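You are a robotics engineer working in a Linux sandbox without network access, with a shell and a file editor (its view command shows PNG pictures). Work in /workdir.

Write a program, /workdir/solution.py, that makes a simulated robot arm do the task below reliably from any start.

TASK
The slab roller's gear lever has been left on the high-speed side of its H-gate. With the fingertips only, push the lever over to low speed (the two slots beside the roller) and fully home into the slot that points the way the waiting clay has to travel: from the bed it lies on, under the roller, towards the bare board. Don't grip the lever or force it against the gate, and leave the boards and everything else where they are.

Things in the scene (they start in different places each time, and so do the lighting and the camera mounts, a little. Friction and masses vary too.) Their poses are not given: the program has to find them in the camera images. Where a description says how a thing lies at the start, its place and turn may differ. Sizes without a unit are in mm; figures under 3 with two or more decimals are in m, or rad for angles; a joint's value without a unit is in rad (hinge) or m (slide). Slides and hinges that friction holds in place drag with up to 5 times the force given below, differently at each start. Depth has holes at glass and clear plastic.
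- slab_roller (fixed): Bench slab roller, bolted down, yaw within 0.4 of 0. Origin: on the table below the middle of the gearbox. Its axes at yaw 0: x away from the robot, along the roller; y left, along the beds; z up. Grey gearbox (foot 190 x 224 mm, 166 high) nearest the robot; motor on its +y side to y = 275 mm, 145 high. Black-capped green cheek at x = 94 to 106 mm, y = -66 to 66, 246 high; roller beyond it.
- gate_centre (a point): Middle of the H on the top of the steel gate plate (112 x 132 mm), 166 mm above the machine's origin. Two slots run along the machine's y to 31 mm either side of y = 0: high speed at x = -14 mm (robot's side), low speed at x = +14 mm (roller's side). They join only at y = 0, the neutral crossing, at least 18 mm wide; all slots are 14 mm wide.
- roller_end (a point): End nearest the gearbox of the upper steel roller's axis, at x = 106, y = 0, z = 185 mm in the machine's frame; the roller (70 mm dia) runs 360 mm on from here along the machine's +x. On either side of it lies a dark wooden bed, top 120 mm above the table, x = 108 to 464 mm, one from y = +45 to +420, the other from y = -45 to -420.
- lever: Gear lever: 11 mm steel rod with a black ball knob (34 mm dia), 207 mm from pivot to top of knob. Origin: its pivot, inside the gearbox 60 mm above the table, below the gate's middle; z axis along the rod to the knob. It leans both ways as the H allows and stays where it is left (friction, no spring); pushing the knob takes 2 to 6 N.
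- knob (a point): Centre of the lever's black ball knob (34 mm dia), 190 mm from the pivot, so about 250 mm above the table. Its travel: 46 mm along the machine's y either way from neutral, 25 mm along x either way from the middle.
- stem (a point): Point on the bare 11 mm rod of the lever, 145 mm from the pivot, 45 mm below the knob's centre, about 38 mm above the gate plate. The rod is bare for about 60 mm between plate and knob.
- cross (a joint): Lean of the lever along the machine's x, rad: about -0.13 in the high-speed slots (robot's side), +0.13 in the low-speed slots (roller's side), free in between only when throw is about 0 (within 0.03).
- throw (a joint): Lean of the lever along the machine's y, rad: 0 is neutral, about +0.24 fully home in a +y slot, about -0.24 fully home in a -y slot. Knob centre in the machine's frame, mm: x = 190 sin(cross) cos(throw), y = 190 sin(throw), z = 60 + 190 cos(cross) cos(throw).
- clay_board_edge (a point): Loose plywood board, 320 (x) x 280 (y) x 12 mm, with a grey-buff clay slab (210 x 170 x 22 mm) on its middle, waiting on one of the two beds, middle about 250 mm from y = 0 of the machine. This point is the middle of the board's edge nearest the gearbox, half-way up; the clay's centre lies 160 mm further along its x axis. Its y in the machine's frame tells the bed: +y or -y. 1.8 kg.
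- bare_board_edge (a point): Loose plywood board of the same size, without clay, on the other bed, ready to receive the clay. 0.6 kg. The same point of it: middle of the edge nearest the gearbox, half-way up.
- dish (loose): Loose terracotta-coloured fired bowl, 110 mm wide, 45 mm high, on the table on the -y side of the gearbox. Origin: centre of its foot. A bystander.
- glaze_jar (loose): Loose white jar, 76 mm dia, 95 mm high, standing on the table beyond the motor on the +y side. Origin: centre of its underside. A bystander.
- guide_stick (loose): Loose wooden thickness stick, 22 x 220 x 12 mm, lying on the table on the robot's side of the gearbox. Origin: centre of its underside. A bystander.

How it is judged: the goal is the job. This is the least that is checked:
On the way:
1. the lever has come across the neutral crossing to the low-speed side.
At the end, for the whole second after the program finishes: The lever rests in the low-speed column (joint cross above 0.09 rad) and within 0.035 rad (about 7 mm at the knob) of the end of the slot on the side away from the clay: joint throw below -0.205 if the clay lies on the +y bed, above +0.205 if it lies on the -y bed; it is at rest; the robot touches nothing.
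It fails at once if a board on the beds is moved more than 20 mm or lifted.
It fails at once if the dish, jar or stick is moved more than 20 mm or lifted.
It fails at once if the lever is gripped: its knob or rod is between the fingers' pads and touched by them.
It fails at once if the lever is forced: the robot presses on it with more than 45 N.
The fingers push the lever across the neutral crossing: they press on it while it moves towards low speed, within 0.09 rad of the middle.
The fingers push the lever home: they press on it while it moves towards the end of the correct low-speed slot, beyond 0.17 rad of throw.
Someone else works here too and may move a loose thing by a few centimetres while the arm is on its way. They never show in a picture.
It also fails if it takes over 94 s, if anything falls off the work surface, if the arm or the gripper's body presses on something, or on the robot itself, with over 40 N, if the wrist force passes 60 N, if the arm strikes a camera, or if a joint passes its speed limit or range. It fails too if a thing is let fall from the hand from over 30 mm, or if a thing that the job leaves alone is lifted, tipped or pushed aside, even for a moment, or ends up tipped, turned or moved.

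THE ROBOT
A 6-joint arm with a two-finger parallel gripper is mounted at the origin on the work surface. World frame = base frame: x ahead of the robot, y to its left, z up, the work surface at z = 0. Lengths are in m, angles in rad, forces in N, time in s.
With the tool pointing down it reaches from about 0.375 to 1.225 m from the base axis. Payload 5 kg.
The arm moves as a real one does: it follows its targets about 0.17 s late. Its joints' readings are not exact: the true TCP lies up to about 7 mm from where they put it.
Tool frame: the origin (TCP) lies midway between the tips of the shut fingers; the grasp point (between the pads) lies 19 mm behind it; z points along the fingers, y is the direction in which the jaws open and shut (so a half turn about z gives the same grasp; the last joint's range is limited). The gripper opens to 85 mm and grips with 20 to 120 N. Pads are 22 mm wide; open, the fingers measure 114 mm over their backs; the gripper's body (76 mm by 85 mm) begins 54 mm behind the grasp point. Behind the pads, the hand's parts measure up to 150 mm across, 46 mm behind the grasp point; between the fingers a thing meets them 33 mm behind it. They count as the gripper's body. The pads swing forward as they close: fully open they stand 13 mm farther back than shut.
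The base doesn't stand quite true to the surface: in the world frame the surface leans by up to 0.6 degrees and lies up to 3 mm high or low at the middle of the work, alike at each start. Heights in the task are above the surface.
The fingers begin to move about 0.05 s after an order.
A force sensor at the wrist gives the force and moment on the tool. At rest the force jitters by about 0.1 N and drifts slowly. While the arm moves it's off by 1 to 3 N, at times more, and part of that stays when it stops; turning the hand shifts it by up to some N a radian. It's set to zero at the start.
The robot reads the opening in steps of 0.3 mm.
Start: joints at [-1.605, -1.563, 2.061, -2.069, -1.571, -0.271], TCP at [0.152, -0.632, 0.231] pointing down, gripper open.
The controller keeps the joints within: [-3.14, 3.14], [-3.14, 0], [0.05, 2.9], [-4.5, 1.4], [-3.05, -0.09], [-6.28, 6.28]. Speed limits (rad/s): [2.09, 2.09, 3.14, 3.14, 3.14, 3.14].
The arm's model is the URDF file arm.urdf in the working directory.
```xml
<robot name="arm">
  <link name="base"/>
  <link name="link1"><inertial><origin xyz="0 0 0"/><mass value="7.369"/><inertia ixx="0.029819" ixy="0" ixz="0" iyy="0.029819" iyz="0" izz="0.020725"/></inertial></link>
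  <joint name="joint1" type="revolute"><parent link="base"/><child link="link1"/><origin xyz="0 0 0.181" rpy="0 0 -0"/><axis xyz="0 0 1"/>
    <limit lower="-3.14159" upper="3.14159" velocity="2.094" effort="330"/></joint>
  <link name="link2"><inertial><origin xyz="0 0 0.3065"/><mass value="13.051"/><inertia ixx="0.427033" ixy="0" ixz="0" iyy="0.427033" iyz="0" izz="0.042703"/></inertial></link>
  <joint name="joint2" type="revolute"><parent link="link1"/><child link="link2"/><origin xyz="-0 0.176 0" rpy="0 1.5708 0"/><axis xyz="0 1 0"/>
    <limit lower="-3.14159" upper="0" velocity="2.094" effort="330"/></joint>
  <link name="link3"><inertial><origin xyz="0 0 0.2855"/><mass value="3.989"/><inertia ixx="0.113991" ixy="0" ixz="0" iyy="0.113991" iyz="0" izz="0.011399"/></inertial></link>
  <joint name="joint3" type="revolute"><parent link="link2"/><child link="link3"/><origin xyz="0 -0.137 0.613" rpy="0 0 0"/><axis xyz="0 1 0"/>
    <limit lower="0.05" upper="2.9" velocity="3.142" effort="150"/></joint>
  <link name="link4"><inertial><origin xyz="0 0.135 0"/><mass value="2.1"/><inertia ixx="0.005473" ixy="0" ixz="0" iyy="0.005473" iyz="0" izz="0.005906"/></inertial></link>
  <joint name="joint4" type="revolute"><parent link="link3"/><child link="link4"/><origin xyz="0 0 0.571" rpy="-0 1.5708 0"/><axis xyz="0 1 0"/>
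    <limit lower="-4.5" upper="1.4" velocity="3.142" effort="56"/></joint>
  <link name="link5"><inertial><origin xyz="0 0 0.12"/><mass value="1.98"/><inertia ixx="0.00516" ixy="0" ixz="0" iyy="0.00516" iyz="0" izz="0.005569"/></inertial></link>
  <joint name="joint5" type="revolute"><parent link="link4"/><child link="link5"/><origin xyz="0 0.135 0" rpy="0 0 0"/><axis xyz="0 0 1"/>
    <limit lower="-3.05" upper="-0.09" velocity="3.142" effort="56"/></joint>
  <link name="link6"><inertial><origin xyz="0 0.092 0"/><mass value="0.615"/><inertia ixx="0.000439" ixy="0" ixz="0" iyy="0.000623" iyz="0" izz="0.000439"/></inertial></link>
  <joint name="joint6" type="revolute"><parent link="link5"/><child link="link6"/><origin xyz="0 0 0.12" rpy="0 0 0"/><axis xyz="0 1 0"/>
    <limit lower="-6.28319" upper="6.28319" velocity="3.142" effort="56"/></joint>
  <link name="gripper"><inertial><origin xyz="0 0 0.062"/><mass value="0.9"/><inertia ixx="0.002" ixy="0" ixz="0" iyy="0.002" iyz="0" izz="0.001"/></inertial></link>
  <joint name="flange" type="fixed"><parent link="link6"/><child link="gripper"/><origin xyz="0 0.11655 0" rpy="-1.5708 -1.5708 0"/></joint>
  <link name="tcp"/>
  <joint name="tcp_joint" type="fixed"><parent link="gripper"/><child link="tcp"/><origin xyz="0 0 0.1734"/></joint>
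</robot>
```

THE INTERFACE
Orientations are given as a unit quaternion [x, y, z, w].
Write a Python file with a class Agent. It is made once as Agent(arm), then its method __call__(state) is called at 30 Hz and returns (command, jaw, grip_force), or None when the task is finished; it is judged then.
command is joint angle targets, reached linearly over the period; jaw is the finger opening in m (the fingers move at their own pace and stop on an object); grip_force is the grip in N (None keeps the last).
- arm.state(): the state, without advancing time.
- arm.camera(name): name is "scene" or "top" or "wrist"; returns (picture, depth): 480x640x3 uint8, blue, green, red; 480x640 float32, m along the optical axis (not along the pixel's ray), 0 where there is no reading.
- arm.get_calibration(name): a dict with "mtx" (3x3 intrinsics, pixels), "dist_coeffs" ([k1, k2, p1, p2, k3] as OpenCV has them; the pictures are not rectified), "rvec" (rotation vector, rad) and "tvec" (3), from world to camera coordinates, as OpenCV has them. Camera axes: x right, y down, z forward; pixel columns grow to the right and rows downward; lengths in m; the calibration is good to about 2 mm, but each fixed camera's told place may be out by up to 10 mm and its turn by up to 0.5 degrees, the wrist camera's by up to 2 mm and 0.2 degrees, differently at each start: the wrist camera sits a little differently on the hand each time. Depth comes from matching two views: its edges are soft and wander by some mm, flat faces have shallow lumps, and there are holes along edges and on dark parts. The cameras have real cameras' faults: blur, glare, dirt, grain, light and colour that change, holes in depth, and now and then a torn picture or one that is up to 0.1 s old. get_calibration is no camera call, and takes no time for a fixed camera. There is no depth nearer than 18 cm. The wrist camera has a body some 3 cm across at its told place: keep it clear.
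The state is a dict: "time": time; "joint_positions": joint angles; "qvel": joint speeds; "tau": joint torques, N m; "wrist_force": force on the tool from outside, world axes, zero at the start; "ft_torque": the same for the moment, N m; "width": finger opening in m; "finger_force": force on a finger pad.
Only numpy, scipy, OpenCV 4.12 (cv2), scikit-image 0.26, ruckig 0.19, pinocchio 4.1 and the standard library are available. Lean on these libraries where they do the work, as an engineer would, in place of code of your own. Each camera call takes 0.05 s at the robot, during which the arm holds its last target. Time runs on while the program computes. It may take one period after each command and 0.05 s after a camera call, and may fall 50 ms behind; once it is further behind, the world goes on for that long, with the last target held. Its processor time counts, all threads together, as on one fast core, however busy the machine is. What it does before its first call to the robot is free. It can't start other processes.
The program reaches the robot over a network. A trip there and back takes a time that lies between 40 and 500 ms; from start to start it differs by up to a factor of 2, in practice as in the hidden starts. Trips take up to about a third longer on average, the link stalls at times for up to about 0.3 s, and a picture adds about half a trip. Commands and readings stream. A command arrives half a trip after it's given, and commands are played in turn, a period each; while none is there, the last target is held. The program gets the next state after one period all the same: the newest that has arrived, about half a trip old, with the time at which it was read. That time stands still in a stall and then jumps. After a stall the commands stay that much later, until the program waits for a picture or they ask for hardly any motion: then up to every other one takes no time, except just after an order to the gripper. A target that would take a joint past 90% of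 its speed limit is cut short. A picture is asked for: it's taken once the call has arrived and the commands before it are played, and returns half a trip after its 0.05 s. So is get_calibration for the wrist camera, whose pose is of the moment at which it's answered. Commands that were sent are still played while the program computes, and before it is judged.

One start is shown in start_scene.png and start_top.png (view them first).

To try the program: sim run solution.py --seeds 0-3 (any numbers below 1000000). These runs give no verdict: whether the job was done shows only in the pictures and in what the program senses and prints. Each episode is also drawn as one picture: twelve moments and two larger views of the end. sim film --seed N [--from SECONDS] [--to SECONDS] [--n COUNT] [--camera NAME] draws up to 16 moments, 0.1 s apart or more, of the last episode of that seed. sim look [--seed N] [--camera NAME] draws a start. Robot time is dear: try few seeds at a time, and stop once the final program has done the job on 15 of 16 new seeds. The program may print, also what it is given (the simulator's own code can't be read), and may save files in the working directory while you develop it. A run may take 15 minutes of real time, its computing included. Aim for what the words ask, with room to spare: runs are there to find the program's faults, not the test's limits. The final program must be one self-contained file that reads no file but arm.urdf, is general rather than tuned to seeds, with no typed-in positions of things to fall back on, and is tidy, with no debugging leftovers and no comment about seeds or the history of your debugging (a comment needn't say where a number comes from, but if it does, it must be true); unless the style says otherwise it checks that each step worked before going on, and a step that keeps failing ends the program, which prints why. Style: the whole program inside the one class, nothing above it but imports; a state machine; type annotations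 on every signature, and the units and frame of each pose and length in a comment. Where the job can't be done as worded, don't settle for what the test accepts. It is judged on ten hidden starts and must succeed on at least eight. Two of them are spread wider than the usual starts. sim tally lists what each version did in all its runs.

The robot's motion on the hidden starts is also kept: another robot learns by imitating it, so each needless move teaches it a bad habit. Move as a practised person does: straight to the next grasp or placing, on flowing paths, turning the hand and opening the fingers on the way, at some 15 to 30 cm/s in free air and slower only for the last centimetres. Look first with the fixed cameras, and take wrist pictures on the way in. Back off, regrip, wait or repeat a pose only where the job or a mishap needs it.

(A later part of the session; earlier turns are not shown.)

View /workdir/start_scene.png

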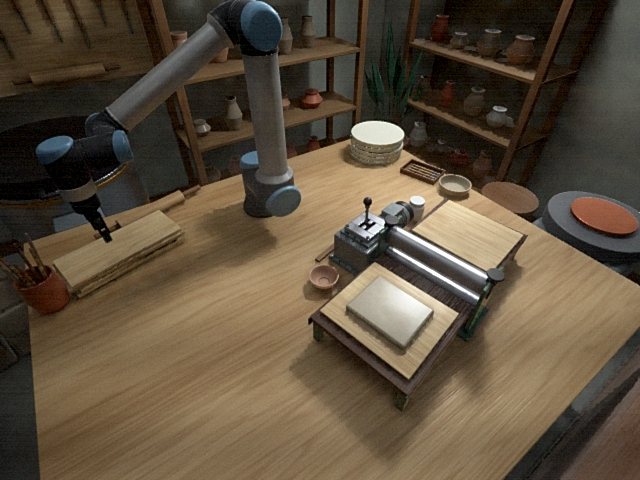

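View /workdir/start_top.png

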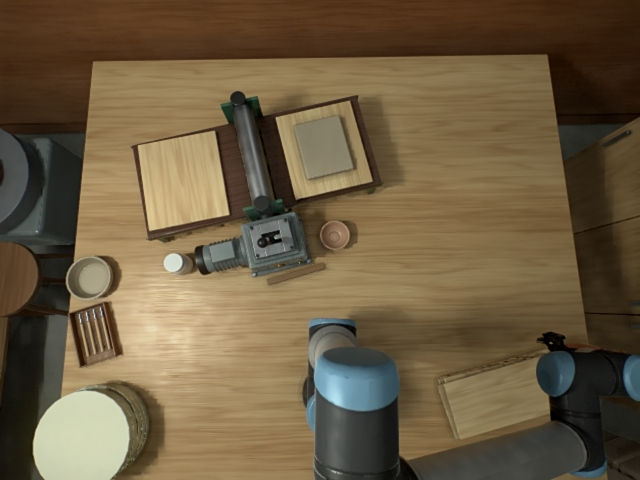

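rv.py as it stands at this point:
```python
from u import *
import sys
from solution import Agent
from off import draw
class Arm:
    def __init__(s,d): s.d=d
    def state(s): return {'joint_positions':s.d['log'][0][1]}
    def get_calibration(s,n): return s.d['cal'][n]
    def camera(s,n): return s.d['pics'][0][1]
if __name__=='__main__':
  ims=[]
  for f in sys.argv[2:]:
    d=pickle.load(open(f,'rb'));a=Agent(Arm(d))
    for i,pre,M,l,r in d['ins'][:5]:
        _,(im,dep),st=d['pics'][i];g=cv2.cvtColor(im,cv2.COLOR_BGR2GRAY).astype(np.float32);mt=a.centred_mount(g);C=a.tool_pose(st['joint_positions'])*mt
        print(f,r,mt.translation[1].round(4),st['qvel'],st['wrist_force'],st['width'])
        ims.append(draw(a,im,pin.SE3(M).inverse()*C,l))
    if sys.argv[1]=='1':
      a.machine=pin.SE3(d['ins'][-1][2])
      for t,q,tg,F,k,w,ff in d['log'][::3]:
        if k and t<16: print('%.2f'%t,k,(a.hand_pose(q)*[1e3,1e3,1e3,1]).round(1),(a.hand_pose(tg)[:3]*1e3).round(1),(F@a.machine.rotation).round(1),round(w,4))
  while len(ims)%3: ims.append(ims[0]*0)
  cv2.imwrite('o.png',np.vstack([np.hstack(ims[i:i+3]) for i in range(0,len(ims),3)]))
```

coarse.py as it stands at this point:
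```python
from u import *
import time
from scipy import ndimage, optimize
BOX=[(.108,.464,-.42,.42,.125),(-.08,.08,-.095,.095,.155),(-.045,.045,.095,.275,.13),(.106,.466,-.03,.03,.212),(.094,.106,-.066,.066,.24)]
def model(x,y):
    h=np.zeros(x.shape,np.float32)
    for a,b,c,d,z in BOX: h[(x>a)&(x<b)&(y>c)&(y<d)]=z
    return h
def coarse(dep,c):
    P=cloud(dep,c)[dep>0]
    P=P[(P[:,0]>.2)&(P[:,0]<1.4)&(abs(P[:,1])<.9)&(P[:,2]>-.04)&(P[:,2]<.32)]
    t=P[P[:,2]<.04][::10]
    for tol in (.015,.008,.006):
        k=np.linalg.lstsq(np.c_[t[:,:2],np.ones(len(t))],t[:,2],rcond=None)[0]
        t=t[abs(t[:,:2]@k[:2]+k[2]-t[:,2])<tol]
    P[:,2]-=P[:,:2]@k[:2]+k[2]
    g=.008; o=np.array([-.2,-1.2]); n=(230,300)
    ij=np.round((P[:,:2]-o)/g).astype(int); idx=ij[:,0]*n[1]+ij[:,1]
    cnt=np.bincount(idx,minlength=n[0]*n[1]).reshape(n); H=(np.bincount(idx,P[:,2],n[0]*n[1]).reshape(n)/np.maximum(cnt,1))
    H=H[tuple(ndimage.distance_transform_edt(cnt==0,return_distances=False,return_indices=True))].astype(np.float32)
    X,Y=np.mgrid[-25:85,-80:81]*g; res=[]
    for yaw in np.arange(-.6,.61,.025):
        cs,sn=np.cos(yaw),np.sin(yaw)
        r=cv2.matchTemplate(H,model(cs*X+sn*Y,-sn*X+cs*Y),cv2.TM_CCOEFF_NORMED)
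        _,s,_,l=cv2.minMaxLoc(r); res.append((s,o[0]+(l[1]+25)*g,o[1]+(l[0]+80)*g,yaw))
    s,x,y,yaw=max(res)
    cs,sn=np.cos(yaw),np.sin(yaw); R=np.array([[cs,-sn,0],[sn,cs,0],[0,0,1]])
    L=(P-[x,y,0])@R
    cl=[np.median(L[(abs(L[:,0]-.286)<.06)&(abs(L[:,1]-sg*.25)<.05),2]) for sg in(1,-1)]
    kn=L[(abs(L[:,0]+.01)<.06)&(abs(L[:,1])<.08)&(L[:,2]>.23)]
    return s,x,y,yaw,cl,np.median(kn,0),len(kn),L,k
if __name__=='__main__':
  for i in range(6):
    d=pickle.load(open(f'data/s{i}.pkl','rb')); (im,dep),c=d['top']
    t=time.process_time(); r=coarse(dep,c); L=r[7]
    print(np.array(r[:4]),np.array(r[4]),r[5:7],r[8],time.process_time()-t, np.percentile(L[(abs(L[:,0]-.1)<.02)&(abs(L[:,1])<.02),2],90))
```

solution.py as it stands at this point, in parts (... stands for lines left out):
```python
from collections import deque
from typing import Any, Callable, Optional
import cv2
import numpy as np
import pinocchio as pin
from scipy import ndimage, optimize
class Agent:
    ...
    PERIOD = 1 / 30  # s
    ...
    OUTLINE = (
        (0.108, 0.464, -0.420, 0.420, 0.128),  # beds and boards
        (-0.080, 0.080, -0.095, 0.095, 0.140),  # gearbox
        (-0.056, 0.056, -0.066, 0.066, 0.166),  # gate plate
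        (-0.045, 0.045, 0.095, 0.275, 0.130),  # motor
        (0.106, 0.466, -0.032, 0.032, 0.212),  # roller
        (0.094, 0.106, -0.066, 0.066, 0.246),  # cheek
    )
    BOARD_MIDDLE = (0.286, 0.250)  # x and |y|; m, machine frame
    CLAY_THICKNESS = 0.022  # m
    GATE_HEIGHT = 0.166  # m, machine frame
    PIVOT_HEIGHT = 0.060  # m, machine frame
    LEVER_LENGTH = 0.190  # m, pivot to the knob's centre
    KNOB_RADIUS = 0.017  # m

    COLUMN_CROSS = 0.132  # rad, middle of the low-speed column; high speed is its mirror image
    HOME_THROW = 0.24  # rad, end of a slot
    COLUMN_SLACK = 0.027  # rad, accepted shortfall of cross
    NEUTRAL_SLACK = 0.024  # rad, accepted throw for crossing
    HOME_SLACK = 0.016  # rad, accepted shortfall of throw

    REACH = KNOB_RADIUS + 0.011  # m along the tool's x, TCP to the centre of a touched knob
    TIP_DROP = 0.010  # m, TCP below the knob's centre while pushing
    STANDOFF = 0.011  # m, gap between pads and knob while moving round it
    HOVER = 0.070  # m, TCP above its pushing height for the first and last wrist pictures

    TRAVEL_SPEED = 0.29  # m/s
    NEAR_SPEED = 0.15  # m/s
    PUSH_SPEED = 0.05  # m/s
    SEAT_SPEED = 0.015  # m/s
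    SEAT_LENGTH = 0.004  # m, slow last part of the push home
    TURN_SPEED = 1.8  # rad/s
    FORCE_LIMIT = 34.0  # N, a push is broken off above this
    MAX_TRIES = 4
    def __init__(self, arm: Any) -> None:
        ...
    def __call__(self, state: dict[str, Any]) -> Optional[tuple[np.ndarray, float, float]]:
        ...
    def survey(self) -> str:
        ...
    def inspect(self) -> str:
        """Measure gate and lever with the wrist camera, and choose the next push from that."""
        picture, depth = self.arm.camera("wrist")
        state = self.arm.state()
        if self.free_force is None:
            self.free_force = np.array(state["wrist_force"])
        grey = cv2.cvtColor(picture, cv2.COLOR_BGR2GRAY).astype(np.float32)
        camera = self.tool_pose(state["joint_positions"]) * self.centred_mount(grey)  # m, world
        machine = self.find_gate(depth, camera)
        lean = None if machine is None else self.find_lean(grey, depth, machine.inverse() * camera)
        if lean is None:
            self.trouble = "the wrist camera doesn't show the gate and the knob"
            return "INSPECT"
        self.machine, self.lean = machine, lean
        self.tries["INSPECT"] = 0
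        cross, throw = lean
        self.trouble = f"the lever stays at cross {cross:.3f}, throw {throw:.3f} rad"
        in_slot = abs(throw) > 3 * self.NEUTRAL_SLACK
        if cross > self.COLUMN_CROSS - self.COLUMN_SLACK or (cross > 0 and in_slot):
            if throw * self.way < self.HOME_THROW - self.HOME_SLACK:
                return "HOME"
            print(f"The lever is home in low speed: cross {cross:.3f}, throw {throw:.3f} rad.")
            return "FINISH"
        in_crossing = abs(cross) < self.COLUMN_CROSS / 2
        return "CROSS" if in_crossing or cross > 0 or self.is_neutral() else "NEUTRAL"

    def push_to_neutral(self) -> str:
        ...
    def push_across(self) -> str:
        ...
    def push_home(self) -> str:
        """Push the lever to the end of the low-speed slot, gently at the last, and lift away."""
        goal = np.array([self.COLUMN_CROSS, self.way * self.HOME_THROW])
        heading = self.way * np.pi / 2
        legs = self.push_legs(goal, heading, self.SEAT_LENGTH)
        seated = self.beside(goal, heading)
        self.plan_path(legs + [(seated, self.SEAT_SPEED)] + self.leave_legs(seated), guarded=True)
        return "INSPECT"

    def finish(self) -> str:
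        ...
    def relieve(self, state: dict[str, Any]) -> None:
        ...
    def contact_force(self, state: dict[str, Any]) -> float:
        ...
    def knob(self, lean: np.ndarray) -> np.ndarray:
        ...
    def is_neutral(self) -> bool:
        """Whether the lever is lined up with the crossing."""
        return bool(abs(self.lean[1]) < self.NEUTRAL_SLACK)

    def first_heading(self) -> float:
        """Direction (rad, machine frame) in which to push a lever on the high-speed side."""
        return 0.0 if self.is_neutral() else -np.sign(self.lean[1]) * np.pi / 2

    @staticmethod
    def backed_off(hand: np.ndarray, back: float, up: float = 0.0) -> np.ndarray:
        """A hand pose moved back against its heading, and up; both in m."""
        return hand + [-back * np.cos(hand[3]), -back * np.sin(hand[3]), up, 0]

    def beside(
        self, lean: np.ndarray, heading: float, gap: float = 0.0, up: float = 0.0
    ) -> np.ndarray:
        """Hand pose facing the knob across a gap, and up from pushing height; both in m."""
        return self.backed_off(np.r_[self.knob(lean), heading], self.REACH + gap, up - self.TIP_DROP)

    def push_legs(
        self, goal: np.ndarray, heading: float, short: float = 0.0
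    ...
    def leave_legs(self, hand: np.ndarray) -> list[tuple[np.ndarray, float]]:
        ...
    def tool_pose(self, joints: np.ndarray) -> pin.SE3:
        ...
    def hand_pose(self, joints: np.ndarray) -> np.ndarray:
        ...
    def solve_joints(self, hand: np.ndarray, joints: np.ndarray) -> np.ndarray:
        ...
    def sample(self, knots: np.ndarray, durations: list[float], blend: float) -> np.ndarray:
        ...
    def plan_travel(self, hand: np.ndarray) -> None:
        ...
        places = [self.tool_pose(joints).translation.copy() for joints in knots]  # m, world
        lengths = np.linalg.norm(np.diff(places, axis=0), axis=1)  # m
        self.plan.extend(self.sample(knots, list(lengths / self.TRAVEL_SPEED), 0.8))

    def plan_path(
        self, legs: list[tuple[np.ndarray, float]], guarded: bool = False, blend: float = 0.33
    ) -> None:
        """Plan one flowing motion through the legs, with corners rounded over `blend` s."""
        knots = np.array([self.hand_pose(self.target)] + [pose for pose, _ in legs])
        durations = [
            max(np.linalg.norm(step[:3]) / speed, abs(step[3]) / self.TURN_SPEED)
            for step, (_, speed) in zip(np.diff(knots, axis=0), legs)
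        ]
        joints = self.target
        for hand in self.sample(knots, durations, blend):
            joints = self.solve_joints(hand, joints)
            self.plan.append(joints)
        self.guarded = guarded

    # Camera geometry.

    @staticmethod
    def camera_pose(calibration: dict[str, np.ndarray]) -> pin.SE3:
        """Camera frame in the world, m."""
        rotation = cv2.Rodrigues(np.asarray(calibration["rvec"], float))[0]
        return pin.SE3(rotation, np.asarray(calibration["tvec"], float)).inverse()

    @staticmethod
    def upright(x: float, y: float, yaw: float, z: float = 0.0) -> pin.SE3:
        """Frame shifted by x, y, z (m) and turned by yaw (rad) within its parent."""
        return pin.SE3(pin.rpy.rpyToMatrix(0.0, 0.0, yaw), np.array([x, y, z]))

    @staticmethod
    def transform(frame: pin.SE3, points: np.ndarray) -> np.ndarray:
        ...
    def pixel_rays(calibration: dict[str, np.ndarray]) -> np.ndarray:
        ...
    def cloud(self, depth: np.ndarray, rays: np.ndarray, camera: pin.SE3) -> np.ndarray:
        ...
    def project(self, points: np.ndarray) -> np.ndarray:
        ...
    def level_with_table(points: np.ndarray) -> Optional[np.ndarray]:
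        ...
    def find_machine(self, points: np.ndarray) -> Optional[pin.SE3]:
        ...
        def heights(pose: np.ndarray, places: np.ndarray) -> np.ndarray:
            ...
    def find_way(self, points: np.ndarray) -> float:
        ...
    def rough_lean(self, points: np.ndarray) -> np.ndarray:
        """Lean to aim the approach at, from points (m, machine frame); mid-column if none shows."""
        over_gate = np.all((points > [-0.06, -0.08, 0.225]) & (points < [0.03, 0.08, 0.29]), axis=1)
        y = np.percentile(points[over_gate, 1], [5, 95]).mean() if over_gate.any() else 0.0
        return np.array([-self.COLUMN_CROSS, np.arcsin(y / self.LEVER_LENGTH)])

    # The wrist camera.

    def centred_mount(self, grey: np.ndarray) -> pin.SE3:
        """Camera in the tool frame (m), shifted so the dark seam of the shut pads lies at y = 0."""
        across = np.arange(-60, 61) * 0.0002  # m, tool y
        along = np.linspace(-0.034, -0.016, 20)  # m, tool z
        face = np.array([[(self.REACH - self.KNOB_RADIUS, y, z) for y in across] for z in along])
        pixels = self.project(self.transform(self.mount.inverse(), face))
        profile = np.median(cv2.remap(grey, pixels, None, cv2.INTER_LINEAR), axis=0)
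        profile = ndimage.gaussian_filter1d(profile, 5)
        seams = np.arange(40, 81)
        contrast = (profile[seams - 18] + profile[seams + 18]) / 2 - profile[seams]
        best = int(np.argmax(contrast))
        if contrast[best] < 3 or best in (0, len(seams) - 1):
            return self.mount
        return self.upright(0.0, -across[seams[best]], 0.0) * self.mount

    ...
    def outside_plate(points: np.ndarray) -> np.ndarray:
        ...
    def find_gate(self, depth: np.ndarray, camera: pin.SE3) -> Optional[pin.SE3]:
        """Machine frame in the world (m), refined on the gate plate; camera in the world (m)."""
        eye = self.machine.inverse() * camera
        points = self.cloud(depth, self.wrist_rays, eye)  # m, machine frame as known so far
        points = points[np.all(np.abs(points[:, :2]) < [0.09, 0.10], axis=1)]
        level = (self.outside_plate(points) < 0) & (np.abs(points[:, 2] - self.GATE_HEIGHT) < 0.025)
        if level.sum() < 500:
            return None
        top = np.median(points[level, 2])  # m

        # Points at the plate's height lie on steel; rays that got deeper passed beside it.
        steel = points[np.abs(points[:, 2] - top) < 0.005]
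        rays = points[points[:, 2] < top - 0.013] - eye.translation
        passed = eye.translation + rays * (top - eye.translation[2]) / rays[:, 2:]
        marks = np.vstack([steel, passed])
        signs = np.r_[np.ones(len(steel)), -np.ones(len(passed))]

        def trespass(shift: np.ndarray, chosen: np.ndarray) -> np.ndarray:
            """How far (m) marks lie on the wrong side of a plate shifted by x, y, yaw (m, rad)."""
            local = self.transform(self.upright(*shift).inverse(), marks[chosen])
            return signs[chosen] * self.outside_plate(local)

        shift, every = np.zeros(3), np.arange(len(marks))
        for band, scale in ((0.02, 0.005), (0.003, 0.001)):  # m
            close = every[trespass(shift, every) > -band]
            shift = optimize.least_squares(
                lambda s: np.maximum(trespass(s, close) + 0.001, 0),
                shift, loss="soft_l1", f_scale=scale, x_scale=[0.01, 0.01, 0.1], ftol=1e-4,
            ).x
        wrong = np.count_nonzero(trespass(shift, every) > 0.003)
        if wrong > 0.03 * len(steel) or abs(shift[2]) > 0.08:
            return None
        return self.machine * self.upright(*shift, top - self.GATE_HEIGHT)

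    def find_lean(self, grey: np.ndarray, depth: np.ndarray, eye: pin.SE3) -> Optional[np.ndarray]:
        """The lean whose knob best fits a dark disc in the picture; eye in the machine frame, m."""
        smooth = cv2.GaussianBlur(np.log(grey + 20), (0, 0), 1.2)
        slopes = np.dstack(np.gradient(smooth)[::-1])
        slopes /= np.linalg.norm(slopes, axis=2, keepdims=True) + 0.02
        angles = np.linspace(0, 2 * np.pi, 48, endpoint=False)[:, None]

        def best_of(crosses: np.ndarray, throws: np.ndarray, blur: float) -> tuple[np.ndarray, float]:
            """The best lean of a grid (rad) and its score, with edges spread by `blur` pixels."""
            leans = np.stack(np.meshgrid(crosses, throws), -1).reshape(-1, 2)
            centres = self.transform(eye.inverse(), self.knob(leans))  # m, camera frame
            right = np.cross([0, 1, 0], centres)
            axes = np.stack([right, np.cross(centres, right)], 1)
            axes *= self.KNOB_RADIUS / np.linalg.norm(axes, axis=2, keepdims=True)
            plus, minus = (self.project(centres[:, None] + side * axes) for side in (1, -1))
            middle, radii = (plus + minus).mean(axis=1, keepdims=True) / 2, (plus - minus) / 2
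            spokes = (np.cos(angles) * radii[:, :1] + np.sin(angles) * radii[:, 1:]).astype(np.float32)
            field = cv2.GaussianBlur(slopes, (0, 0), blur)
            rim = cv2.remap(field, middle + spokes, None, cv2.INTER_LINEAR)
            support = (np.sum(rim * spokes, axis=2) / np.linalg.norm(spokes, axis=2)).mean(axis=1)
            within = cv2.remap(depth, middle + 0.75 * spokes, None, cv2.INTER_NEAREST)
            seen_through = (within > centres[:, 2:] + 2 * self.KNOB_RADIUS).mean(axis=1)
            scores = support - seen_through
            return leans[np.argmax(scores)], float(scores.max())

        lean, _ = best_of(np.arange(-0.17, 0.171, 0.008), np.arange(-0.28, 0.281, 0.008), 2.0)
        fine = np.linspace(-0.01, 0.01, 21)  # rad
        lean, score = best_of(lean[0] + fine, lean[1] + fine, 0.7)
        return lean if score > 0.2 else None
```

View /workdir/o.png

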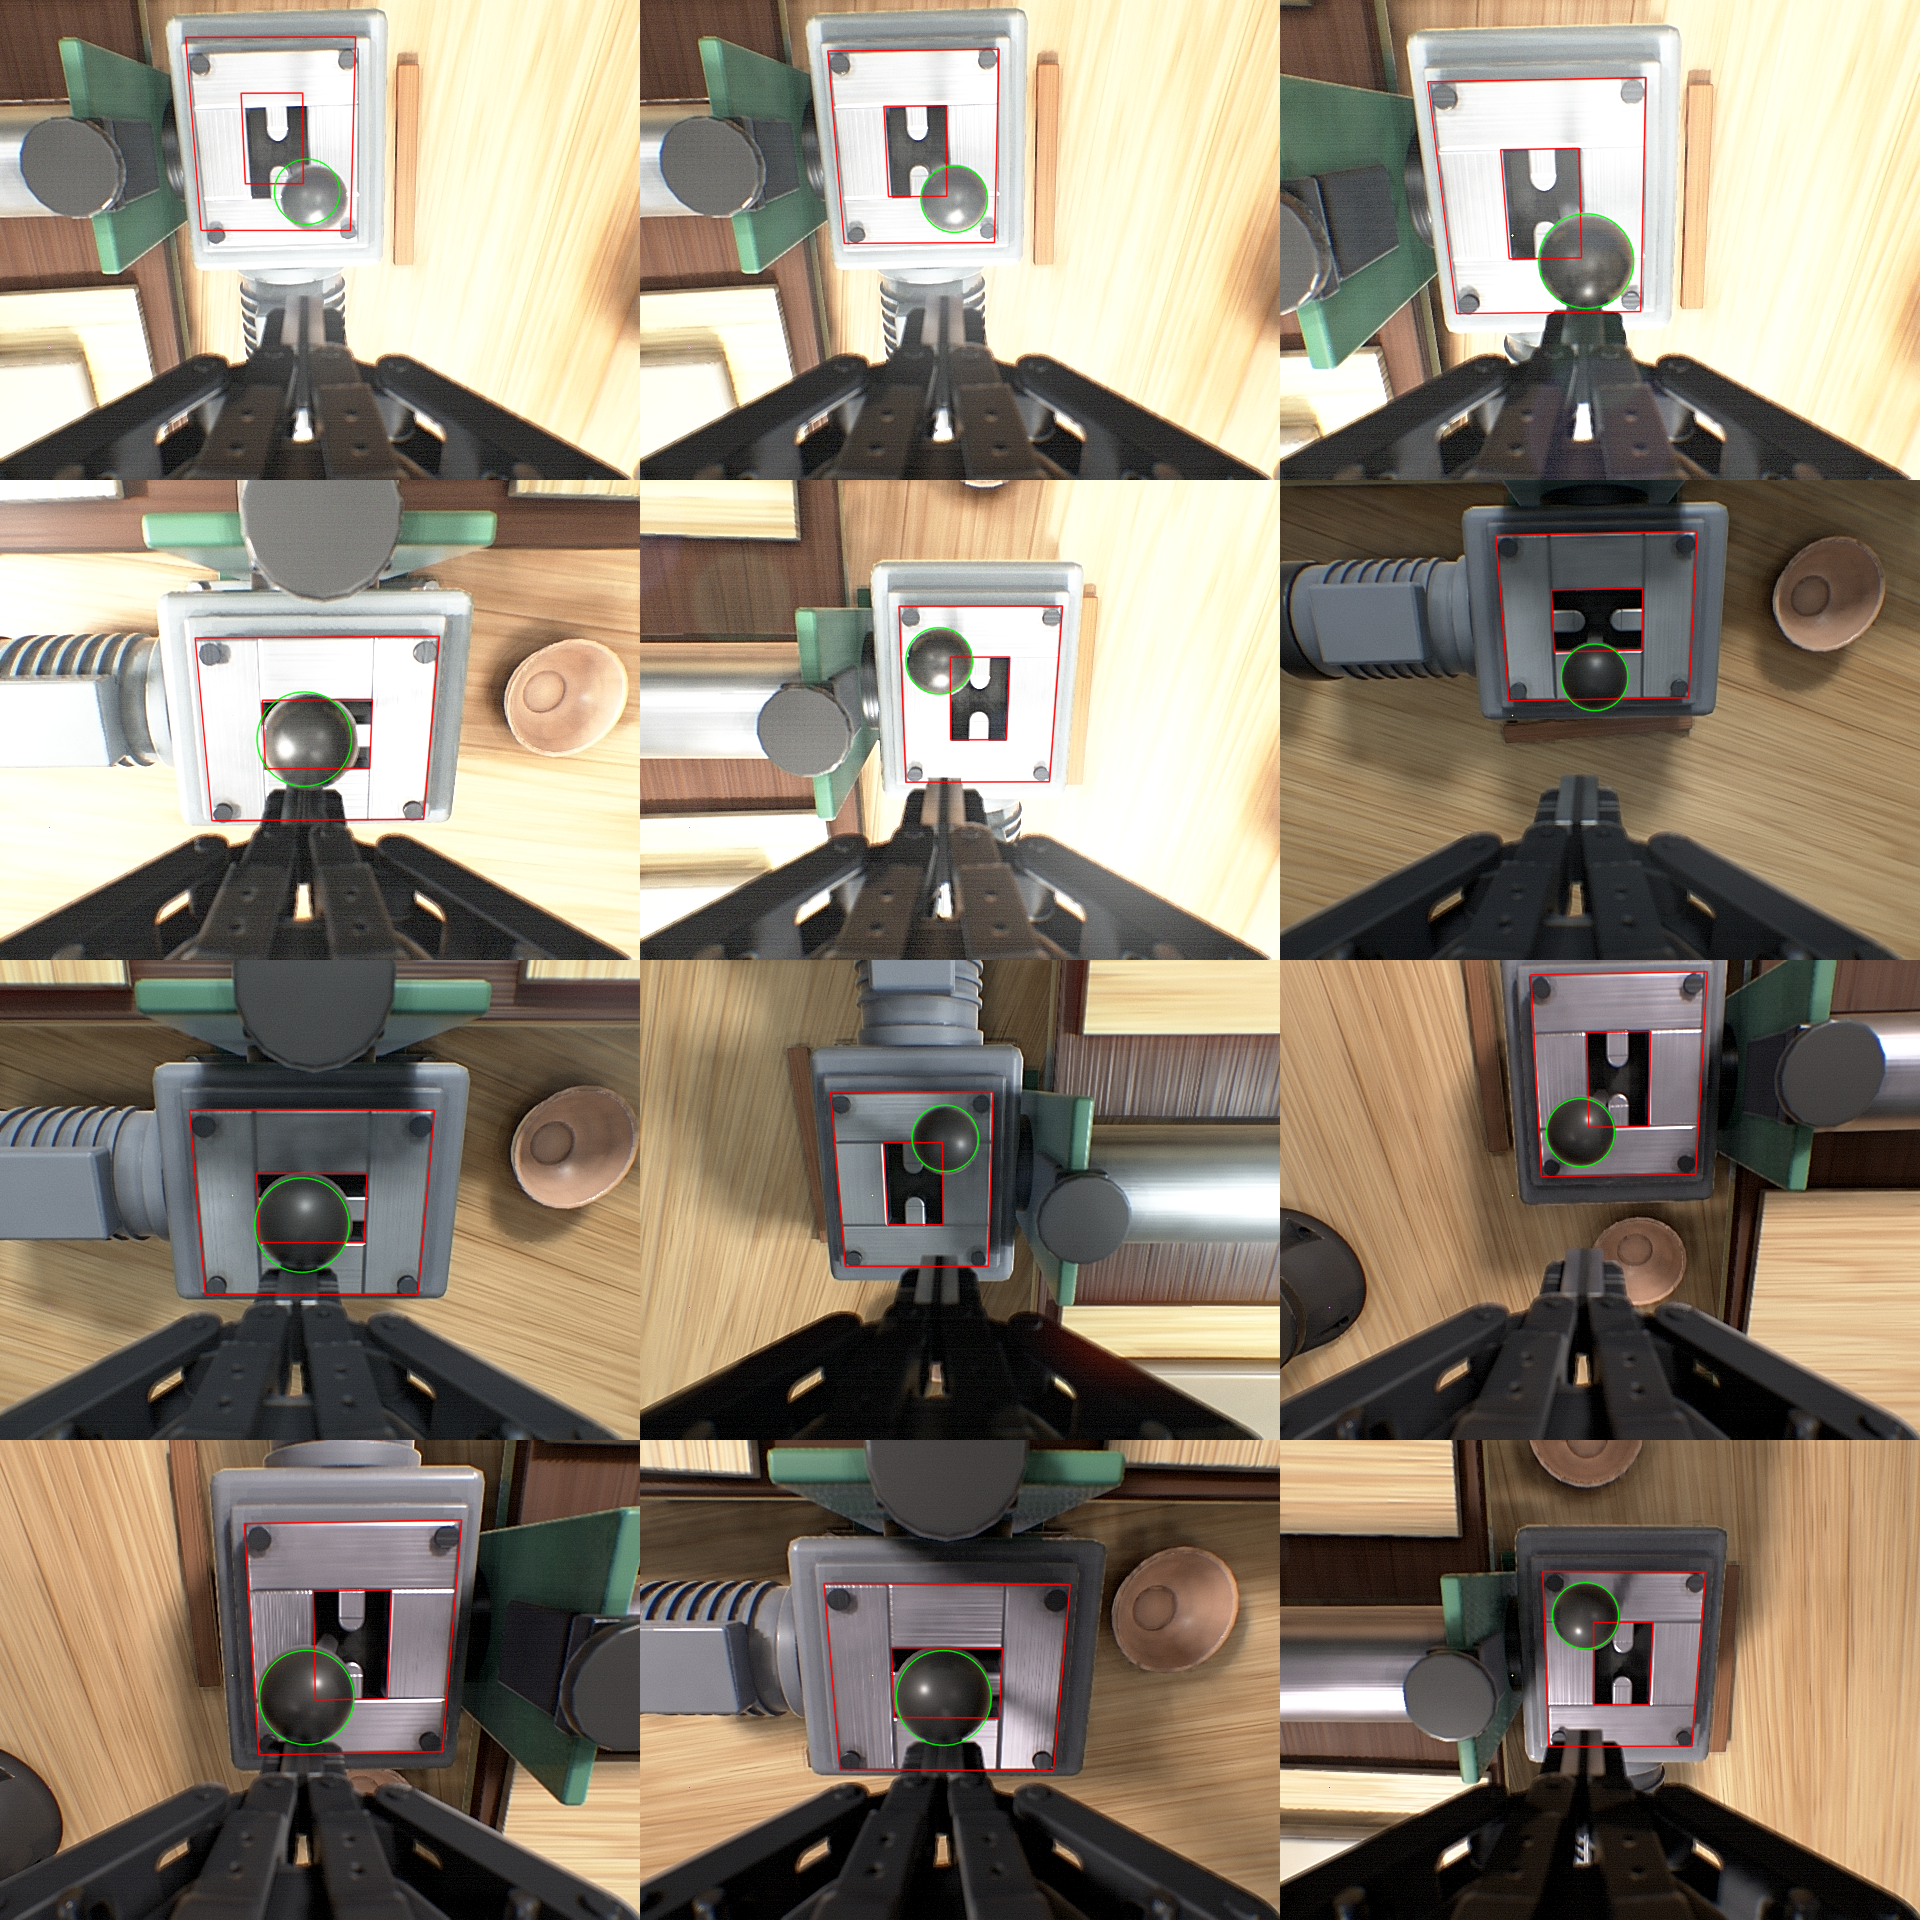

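```bash
cd /workdir; python - <<'E'
import re
s=open('solution.py').read()
def rep(a,b):
    global s
    assert s.count(a)==1,a
    s=s.replace(a,b)
rep('''        if self.free_force is None:
            self.free_force = np.array(state["wrist_force"])
        grey = cv2.cvtColor(picture, cv2.COLOR_BGR2GRAY).astype(np.float32)
        camera = self.tool_pose(state["joint_positions"]) * self.centred_mount(grey)  # m, world
''','''        grey = cv2.cvtColor(picture, cv2.COLOR_BGR2GRAY).astype(np.float32)
        if self.free_force is None:  # first look: the fingers are clear of the knob and its shadow
            self.free_force = np.array(state["wrist_force"])
            self.mount = self.centred_mount(grey)
        camera = self.tool_pose(state["joint_positions"]) * self.mount  # m, world
''')
rep("(self.REACH - self.KNOB_RADIUS, y, z)","(self.PAD_WIDTH / 2, y, z)")
rep("    REACH = KNOB_RADIUS + 0.011  # m along the tool's x, TCP to the centre of a touched knob\n","    PAD_WIDTH = 0.022  # m along the tool's x\n    REACH = 0.026  # m along the tool's x, TCP to the centre of a knob being pushed\n")
rep('''            support = (np.sum(rim * spokes, axis=2) / np.linalg.norm(spokes, axis=2)).mean(axis=1)
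''','''            outward = np.sum(rim * spokes, axis=2) / np.linalg.norm(spokes, axis=2)
            support = np.maximum(outward, -0.7 * outward).mean(axis=1)  # slots are darker still
''')
open('solution.py','w').write(s)
E
cat > z.py <<'E'
from rv import *
import glob
src=open('solution.py').read().replace("        return lean if score","        print('   score %.2f'%score,end='')\n        return lean if score").replace("        if wrong >","        print('   wrong %.3f n %d'%(wrong/len(steel),len(steel)),shift,end='')\n        if wrong >")
ns={};exec(src,ns);A=ns['Agent'];ims=[]
for f in sys.argv[1:]:
    d=pickle.load(open(f,'rb'));a=A(Arm(d));print(f)
    for n,(i,pre,M,l,r) in enumerate(d['ins'][:5]):
        _,(im,dep),st=d['pics'][i];g=cv2.cvtColor(im,cv2.COLOR_BGR2GRAY).astype(np.float32)
        if n==0:a.mount=a.centred_mount(g);a.machine=pin.SE3(pre);print(a.mount.translation)
        C=a.tool_pose(st['joint_positions'])*a.mount;M=a.find_gate(dep,C);l=None
        if M is not None: a.machine=M;l=a.find_lean(g,dep,M.inverse()*C)
        print(a.machine.translation*1e3,l,None if l is None else (1e3*(a.tool_pose(st['joint_positions']).inverse()*M).act(a.knob(l))).round(1))
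        h=cv2.applyColorMap(np.clip((dep-.18)/.14*255,0,255).astype(np.uint8),cv2.COLORMAP_TURBO);h[dep==0]=0
        e=a.machine.inverse()*C
        if l is None: ims+= [cv2.resize(im,(480,480)),cv2.resize(h,(480,480))]
        elif a.hand_pose(st['joint_positions'])[2]<.26 and l[0]>0:
            ims+=[cv2.resize(draw(a,x,e,l)[180:340,225:385],(480,480),interpolation=cv2.INTER_CUBIC) for x in (((im/255)**.7*255).astype(np.uint8),h)]
while len(ims)%4: ims.append(ims[0]*0)
cv2.imwrite('o.png',np.vstack([np.hstack(ims[i:i+4]) for i in range(0,len(ims),4)]))
E
python z.py data/r_*
```

View /workdir/o.png

```text
data/r_0.442_0.158.pkl
[ 0.0723  0.0029 -0.143 ]
   wrong 0.028 n 6026 [-0.0037  0.0056  0.0139]   score 0.80[441.1026 159.785    4.7793] [-0.129 -0.134] [49.5 -3.2 54.4]
   wrong 0.013 n 7781 [ 0.0006 -0.0002  0.0147]   score 0.77[441.703  159.4348   4.5516] [-0.128 -0.002] [27.3  0.5 -9.4]
   wrong 0.000 n 6077 [ 0.001  -0.0007 -0.0033]   score 0.69[442.5699 158.6324   4.2071] [ 0.11  -0.002] [ 27.6   0.1 -10.1]
   wrong 0.008 n 4359 [-0.0002 -0.0005 -0.0015]   score 0.77[442.2755 158.1584   4.8669] [ 0.135 -0.235] [46.4 -0.2 58.9]
data/r_0.531_0.101.pkl
[ 0.0723  0.0047 -0.143 ]
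   wrong 0.002 n 5455 [-0.002  -0.0085  0.0183]   score 0.74[528.371  104.6341   5.1081] [-0.123  0.015] [38.6  5.7 54.7]
   wrong 0.000 n 6098 [ 0.0003 -0.0015 -0.0026]   score 0.63[529.2281 103.3615   4.8021] [0.107 0.015] [ 23.9   1.4 -10.2]
   wrong 0.002 n 4218 [ 0.0009 -0.0026 -0.0005]   score 0.61[531.0462 101.2955   5.3217] [0.136 0.235] [46.2  1.6 59.1]
data/r_0.538_-0.071.pkl
[ 0.0723  0.0029 -0.143 ]
   wrong 0.030 n 5454 [-0.0024  0.0091  0.0047][543.4059 -77.9932   0.    ] None None
   wrong 0.028 n 5372 [-0.0024  0.0087  0.0065]   score 0.74[539.812  -69.7264   4.2152] [-0.136  0.091] [36.8  3.4 55.2]
   wrong 0.030 n 7332 [-0.001  -0.0007  0.0145]   score 0.73[538.9156 -70.5588   4.4019] [-0.135  0.025] [ 24.6   0.6 -10.1]
   wrong 0.000 n 5495 [-0.0033 -0.0019  0.0067]   score 0.70[535.9232 -72.9804   4.2152] [0.133 0.015] [25.   2.7 -9.7]
   wrong 0.000 n 4411 [0.002  0.0019 0.002 ]   score 0.79[537.6052 -70.7827   4.7877] [ 0.142 -0.207] [44.9 -4.  58.1]
```

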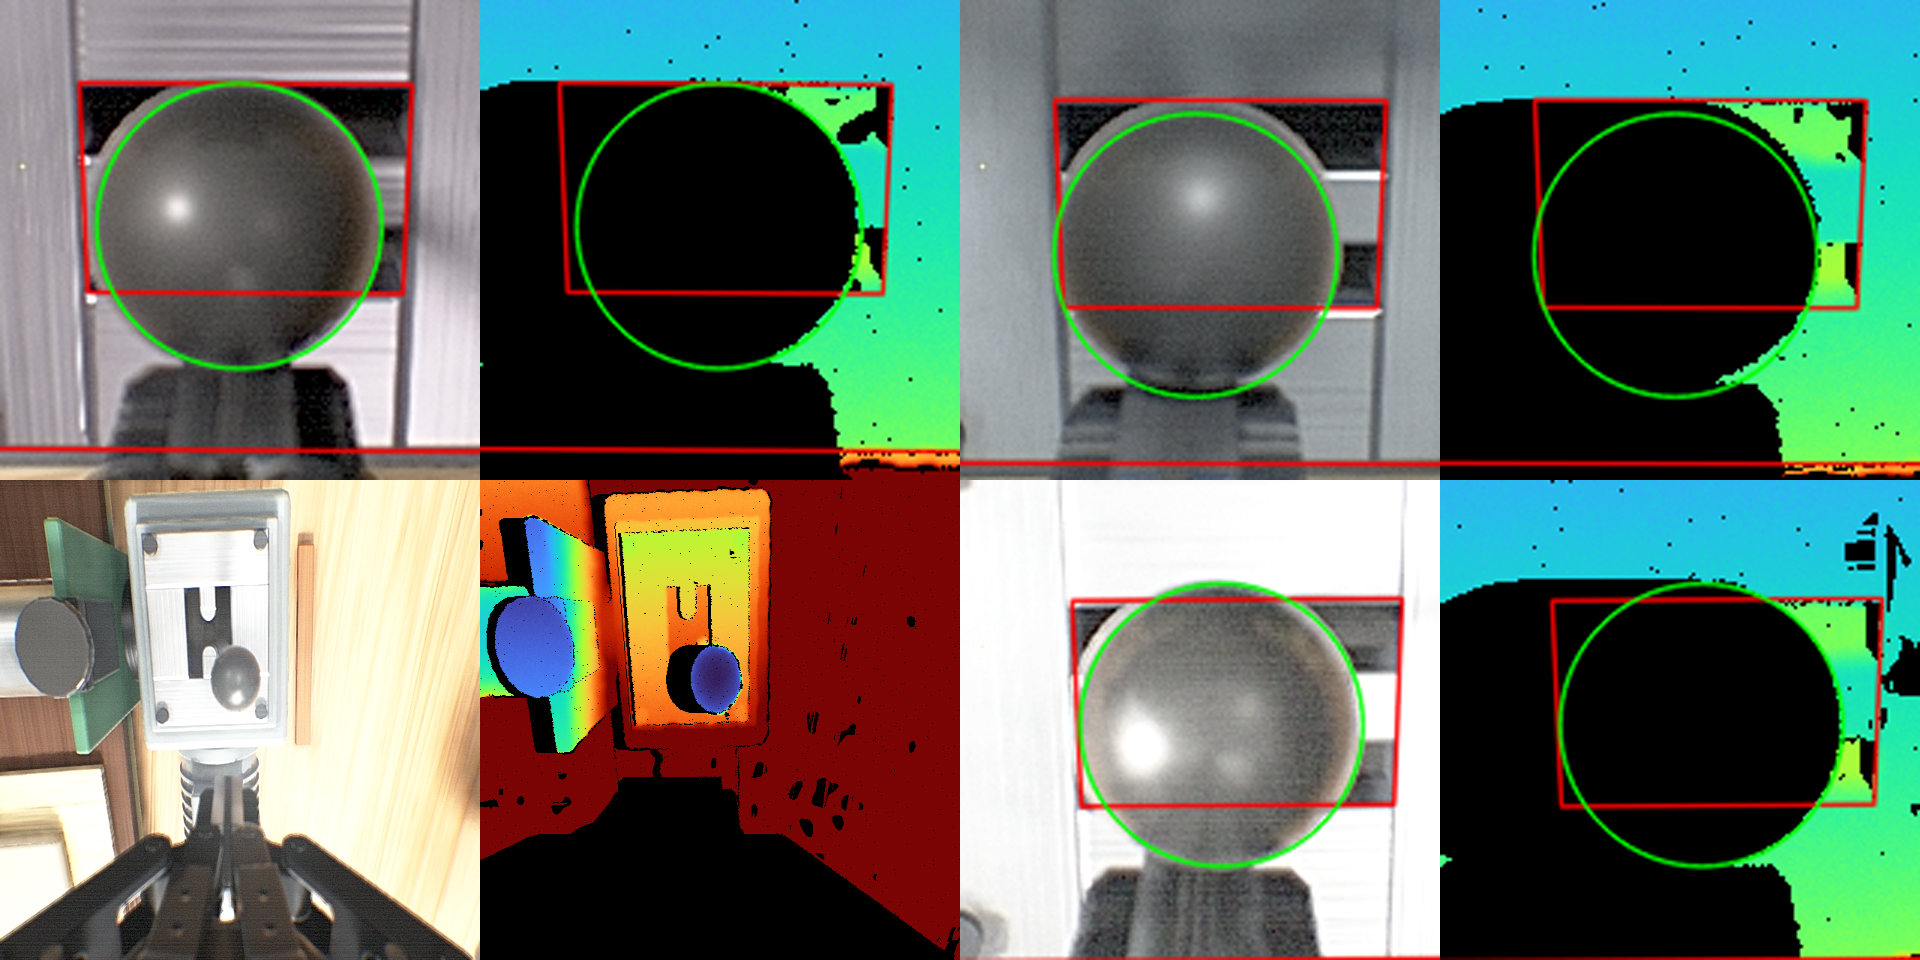

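```bash
cd /workdir; cat > t.py <<'E'
from rv import *
import glob,off
for f in sorted(glob.glob('data/[rw]_*')):
    d=pickle.load(open(f,'rb'))
    if 'w' in d: a=Agent(off.Arm(d)); L=[w[0] for w in d['w'][:2]]
    else: a=Agent(Arm(d)); L=[d['pics'][1][1],d['pics'][-1][1]]
    for im,dep in L:
        g=cv2.cvtColor(im,cv2.COLOR_BGR2GRAY).astype(np.float32)
        v=[np.nonzero(dep[:330,u])[0].max()+.5 for u in range(292,313,4)]; t=int(np.median(v))
        print(f,a.centred_mount(g).translation[1].round(4),np.array(v),np.array([300+np.nonzero(dep[r,300:])[0].min()-.5 for r in range(t+2,t+10,2)]))
print(a.project(a.transform(a.mount.inverse(),np.array([[.011,.0075,0],[.010,0,0]]))))
E
python t.py
```

```text
data/r_0.442_0.158.pkl 0.0029 [288.5 289.5 289.5 289.5 287.5 289.5] [321.5 321.5 322.5 321.5]
data/r_0.442_0.158.pkl 0.0029 [288.5 289.5 289.5 289.5 288.5 289.5] [321.5 321.5 321.5 321.5]
data/r_0.531_0.101.pkl 0.0047 [295.5 295.5 295.5 294.5 295.5 295.5] [316.5 316.5 316.5 317.5]
data/r_0.531_0.101.pkl 0.0047 [294.5 295.5 294.5 295.5 295.5 294.5] [316.5 316.5 317.5 316.5]
data/r_0.538_-0.071.pkl 0.0029 [295.5 296.5 296.5 296.5 295.5 295.5] [321.5 321.5 321.5 322.5]
data/r_0.538_-0.071.pkl 0.0025 [296.5 296.5 296.5 273.5 296.5 296.5] [321.5 321.5 321.5 322.5]
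data/w_0.448_-0.144.pkl 0.0031 [295.5 295.5 295.5 295.5 296.5 296.5] [320.5 321.5 322.5 320.5]
data/w_0.448_-0.144.pkl 0.0031 [296.5 295.5 295.5 296.5 296.5 296.5] [321.5 321.5 321.5 320.5]
data/w_0.504_-0.032.pkl 0.0033 [293.5 293.5 292.5 294.5 293.5 294.5] [320.5 320.5 321.5 320.5]
data/w_0.504_-0.032.pkl 0.0033 [293.5 293.5 293.5 294.5 293.5 294.5] [320.5 320.5 321.5 338.5]
data/w_0.544_0.112.pkl 0.0047 [295.5 294.5 295.5 295.5 295.5 295.5] [316.5 316.5 316.5 317.5]
data/w_0.544_0.112.pkl 0.0047 [295.5 294.5 294.5 294.5 294.5 295.5] [319.5 317.5 316.5 316.5]
data/w_0.560_-0.080.pkl 0.0027 [296.5 296.5 296.5 296.5 295.5 295.5] [365.5 366.5 368.5 369.5]
data/w_0.560_-0.080.pkl 0.0027 [296.5 296.5 296.5 280.5 296.5 295.5] [322.5 322.5 322.5 323.5]
[[323.3299 286.4778]
 [304.2971 288.8145]]
```

```bash
cd /workdir; python - <<'E'
s=open('solution.py').read()
def rep(a,b):
    global s
    assert s.count(a)==1,a
    s=s.replace(a,b)
def span(a,b,new):
    global s
    i=s.index(a);j=s.index(b,i);s=s[:i]+new+s[j:]
rep("self.mount = self.centred_mount(grey)","self.mount = self.upright(-self.tip_error(depth), -self.seam_error(grey), 0) * self.mount")
span("    def centred_mount","        across =",'''    def at_tool_points(self, image: np.ndarray, points: np.ndarray) -> np.ndarray:
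        """Values of a wrist image at a grid of points (m, tool frame)."""
        pixels = self.project(self.transform(self.mount.inverse(), points))
        return cv2.remap(image, pixels, None, cv2.INTER_NEAREST)

    def tip_error(self, depth: np.ndarray) -> float:
        """How far (m, tool x) the fingertips' outline shows out of place; 0 if it's unclear."""
        errors = np.arange(-25, 26) * 0.0002  # m, tool x
        across = np.linspace(-0.004, 0.004, 20)  # m, tool y
        tips = np.array([[(self.TIP_EDGE + x, y, 0) for x in errors] for y in across])
        past_tips = self.at_tool_points(depth, tips) > 0  # the fingers are too near to have depth
        edges = errors[past_tips.argmax(axis=1)][past_tips.any(axis=1) & ~past_tips[:, 0]]
        return float(np.median(edges)) if len(edges) > len(across) / 2 else 0.0

    def seam_error(self, grey: np.ndarray) -> float:
        """How far (m, tool y) the shut pads' dark seam shows out of place; 0 if it's unclear."""
''')
span("        pixels = self.project(self.transform(self.mount.inverse(), face))","        seams =",'''        profile = ndimage.gaussian_filter1d(np.median(self.at_tool_points(grey, face), axis=0), 5)
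''')
span("        if contrast[best] < 3","    @staticmethod",'''        clear = contrast[best] > 3 and 0 < best < len(seams) - 1
        return float(across[seams[best]]) if clear else 0.0

''')
rep("    REACH = 0.026 ","    TIP_EDGE = 0.009  # m along the tool's x, outline of the shut tips as the wrist camera sees it\n    REACH = 0.027 ")
span("        for band, scale in","            shift = optimize",'''        for band, scale in ((0.02, 0.003), (0.008, 0.002), (0.003, 0.001)):  # m
            close = every[np.abs(trespass(shift, every)) < band]
''')
rep("""        wrong = np.count_nonzero(trespass(shift, every) > 0.003)
""","""        misfit = trespass(shift, every)
        wrong = np.count_nonzero((misfit > 0.003) & (misfit < 0.015))  # farther out is the cheek
""")
span("    def find_lean","        angles =",'''    def find_lean(self, grey: np.ndarray, depth: np.ndarray, eye: pin.SE3) -> Optional[np.ndarray]:
        """The lean whose knob best fits a disc in picture and depth; eye in the machine frame, m."""
        ranges = depth[::2, ::2]
        heights = self.transform(eye, self.wrist_rays * ranges.reshape(-1, 1))[:, 2]
        behind = (ranges > 0) & (heights.reshape(ranges.shape) < 0.22)  # lower than any knob
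        behind = cv2.pyrUp(behind.astype(np.float32))
        edges = np.dstack([self.edge_field(np.log(grey + 20)), self.edge_field(behind)])
''')
rep("    def find_lean",'''    @staticmethod
    def edge_field(image: np.ndarray) -> np.ndarray:
        """Slope of an image along columns and rows, levelling off at length 1 on clear edges."""
        slopes = np.dstack(np.gradient(cv2.GaussianBlur(image, (0, 0), 1.0))[::-1])
        return slopes / (np.linalg.norm(slopes, axis=2, keepdims=True) + 0.06)

    def find_lean''')
span("            field = cv2.Gauss","            return leans[",'''            rim = cv2.remap(cv2.GaussianBlur(edges, (0, 0), blur), middle + spokes, None, cv2.INTER_LINEAR)
            outward = spokes / np.linalg.norm(spokes, axis=2, keepdims=True)
            lighter, deeper = (np.sum(part * outward, axis=2) for part in np.split(rim, 2, axis=2))
            seen_through = cv2.remap(behind, middle + 0.75 * spokes, None, cv2.INTER_NEAREST)
            # The slots are darker than the knob, and its left side borders on a shadow in depth.
            support = np.maximum(lighter, -0.7 * lighter) + deeper * (outward[..., 0] > 0)
            scores = (support - seen_through).mean(axis=1)
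''')
rep("score > 0.2 ","score > 0.35 ")
rep("""        self.plan_path(legs + [(seated, self.SEAT_SPEED)] + self.leave_legs(seated), guarded=True)
""","""        self.plan_path(legs + [(seated, self.SEAT_SPEED)], guarded=True)
        self.plan_path(self.leave_legs(seated), guarded=True)
""")
rep("""        knots = np.array([self.hand_pose(self.target)] +""","""        joints = self.plan[-1] if self.plan else self.target
        knots = np.array([self.hand_pose(joints)] +""")
rep("        joints = self.target\n        for hand","        for hand")
rep('"""Plan one flowing motion through the legs,','"""Add a flowing motion through the legs to the plan,')
rep("COLUMN_CROSS = 0.132","COLUMN_CROSS = 0.134")
rep("COLUMN_SLACK = 0.027","COLUMN_SLACK = 0.020")
rep("HOME_THROW = 0.24 ","HOME_THROW = 0.238 ")
open('solution.py','w').write(s)
E
sed -i 's/a.mount=a.centred_mount(g)/a.mount=a.upright(-a.tip_error(dep),-a.seam_error(g),0)*a.mount/' z.py
python z.py data/r_*
cat > t.py <<'E'
from rv import *
import glob,off
tr={0:.092,1:.012,2:-.016,3:-.019,5:-.134}
T=[]
for i in tr:
    d=pickle.load(open(f'data/s{i}.pkl','rb'));T.append((i,d['top']))
for i,n in {2:'0.448_-0.144',3:'0.504_-0.032',1:'0.544_0.112',0:'0.560_-0.080'}.items():
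    d=pickle.load(open(f'data/w_{n}.pkl','rb'));T.append((i,d['top']))
a=Agent(off.Arm(d))
for i,((im,dep),c) in T:
    d['top']=((im,dep),c);a.survey();P=a.transform(a.machine.inverse(),a.level_with_table(cloud(dep,c)[dep>0]))
    k=P[np.all((P>[-.06,-.08,.225])&(P<[.03,.08,.29]),1)];p=P[np.all((P>[-.06,-.09,.157])&(P<[.05,.09,.18]),1)]
    mid=lambda v,q:np.percentile(v,[q,100-q]).mean()/.19
    print(i,np.array([a.lean[1],mid(k[:,1],5),mid(k[:,1],5)-mid(p[:,1],3)])-tr[i],len(k))
E
python t.py
```

```text
data/r_0.442_0.158.pkl
[ 0.0715  0.0029 -0.143 ]
   wrong 0.001 n 6025 [-0.0046  0.0048  0.0265]   score 0.98[440.1129 159.1251   4.7862] [-0.123 -0.128] [49.5 -2.6 54.1]
   wrong 0.002 n 7700 [ 0.0011 -0.0002 -0.0009]   score 0.89[441.1966 158.7467   4.5606] [-0.125 -0.002] [26.6  0.7 -9.5]
   wrong 0.000 n 6076 [ 0.0006  0.0001 -0.0002]   score 0.82[441.7778 158.7465   4.1933] [ 0.111 -0.001] [ 26.9  -0.1 -10.1]
   wrong 0.000 n 4357 [ 0.0002  0.0003 -0.0014]   score 0.96[442.0574 159.0056   4.8662] [ 0.136 -0.236] [45.7 -0.  59. ]
data/r_0.531_0.101.pkl
[ 0.0741  0.0047 -0.143 ]
   wrong 0.002 n 5455 [-0.0002 -0.0085  0.0179]   score 0.89[530.0674 105.3144   5.1076] [-0.126  0.015] [39.9  5.7 54.8]
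   wrong 0.000 n 6098 [ 0.0003 -0.0015 -0.0022]   score 0.78[530.898  104.0333   4.8012] [0.114 0.012] [ 27.   2. -10.]
   wrong 0.000 n 4223 [-0.001  -0.0008  0.0004]   score 0.81[530.3142 102.9333   5.3136] [0.138 0.226] [46.4  2.  58.8]
data/r_0.538_-0.071.pkl
[ 0.0745  0.0029 -0.143 ]
   wrong 0.002 n 5456 [-0.0039  0.0069  0.0264]   score 0.88[538.6104 -71.7417   4.3021] [-0.129  0.094] [38.4  3.9 55. ]
   wrong 0.002 n 5306 [ 0.0001 -0.0004 -0.0007]   score 0.88[538.738  -72.1488   4.299 ] [-0.13   0.095] [38.8  4.  55. ]
   wrong 0.002 n 7330 [-0.0009 -0.0007  0.0019]   score 0.88[537.9947 -72.9555   4.3927] [-0.128  0.023] [ 27.4   0.6 -10.2]
   wrong 0.000 n 5497 [0.0002 0.0003 0.0002]   score 0.88[538.0969 -72.6243   4.2784] [0.135 0.015] [27.6  2.7 -9.7]
   wrong 0.000 n 4456 [-0.0002 -0.0003  0.002 ]   score 0.98[537.9788 -72.9526   4.8332] [ 0.138 -0.204] [46.5 -3.3 57.8]
0 [0.0396 0.035  0.0337] 73
1 [0.024  0.021  0.0122] 36
2 [0.0013 0.0076 0.0034] 69
3 [0.014  0.0125 0.0034] 53
5 [0.0096 0.0132 0.0216] 71
2 [0.0013 0.0076 0.0034] 69
3 [0.014  0.0125 0.0034] 53
1 [0.024  0.021  0.0122] 36
0 [0.0396 0.035  0.0337] 73
```

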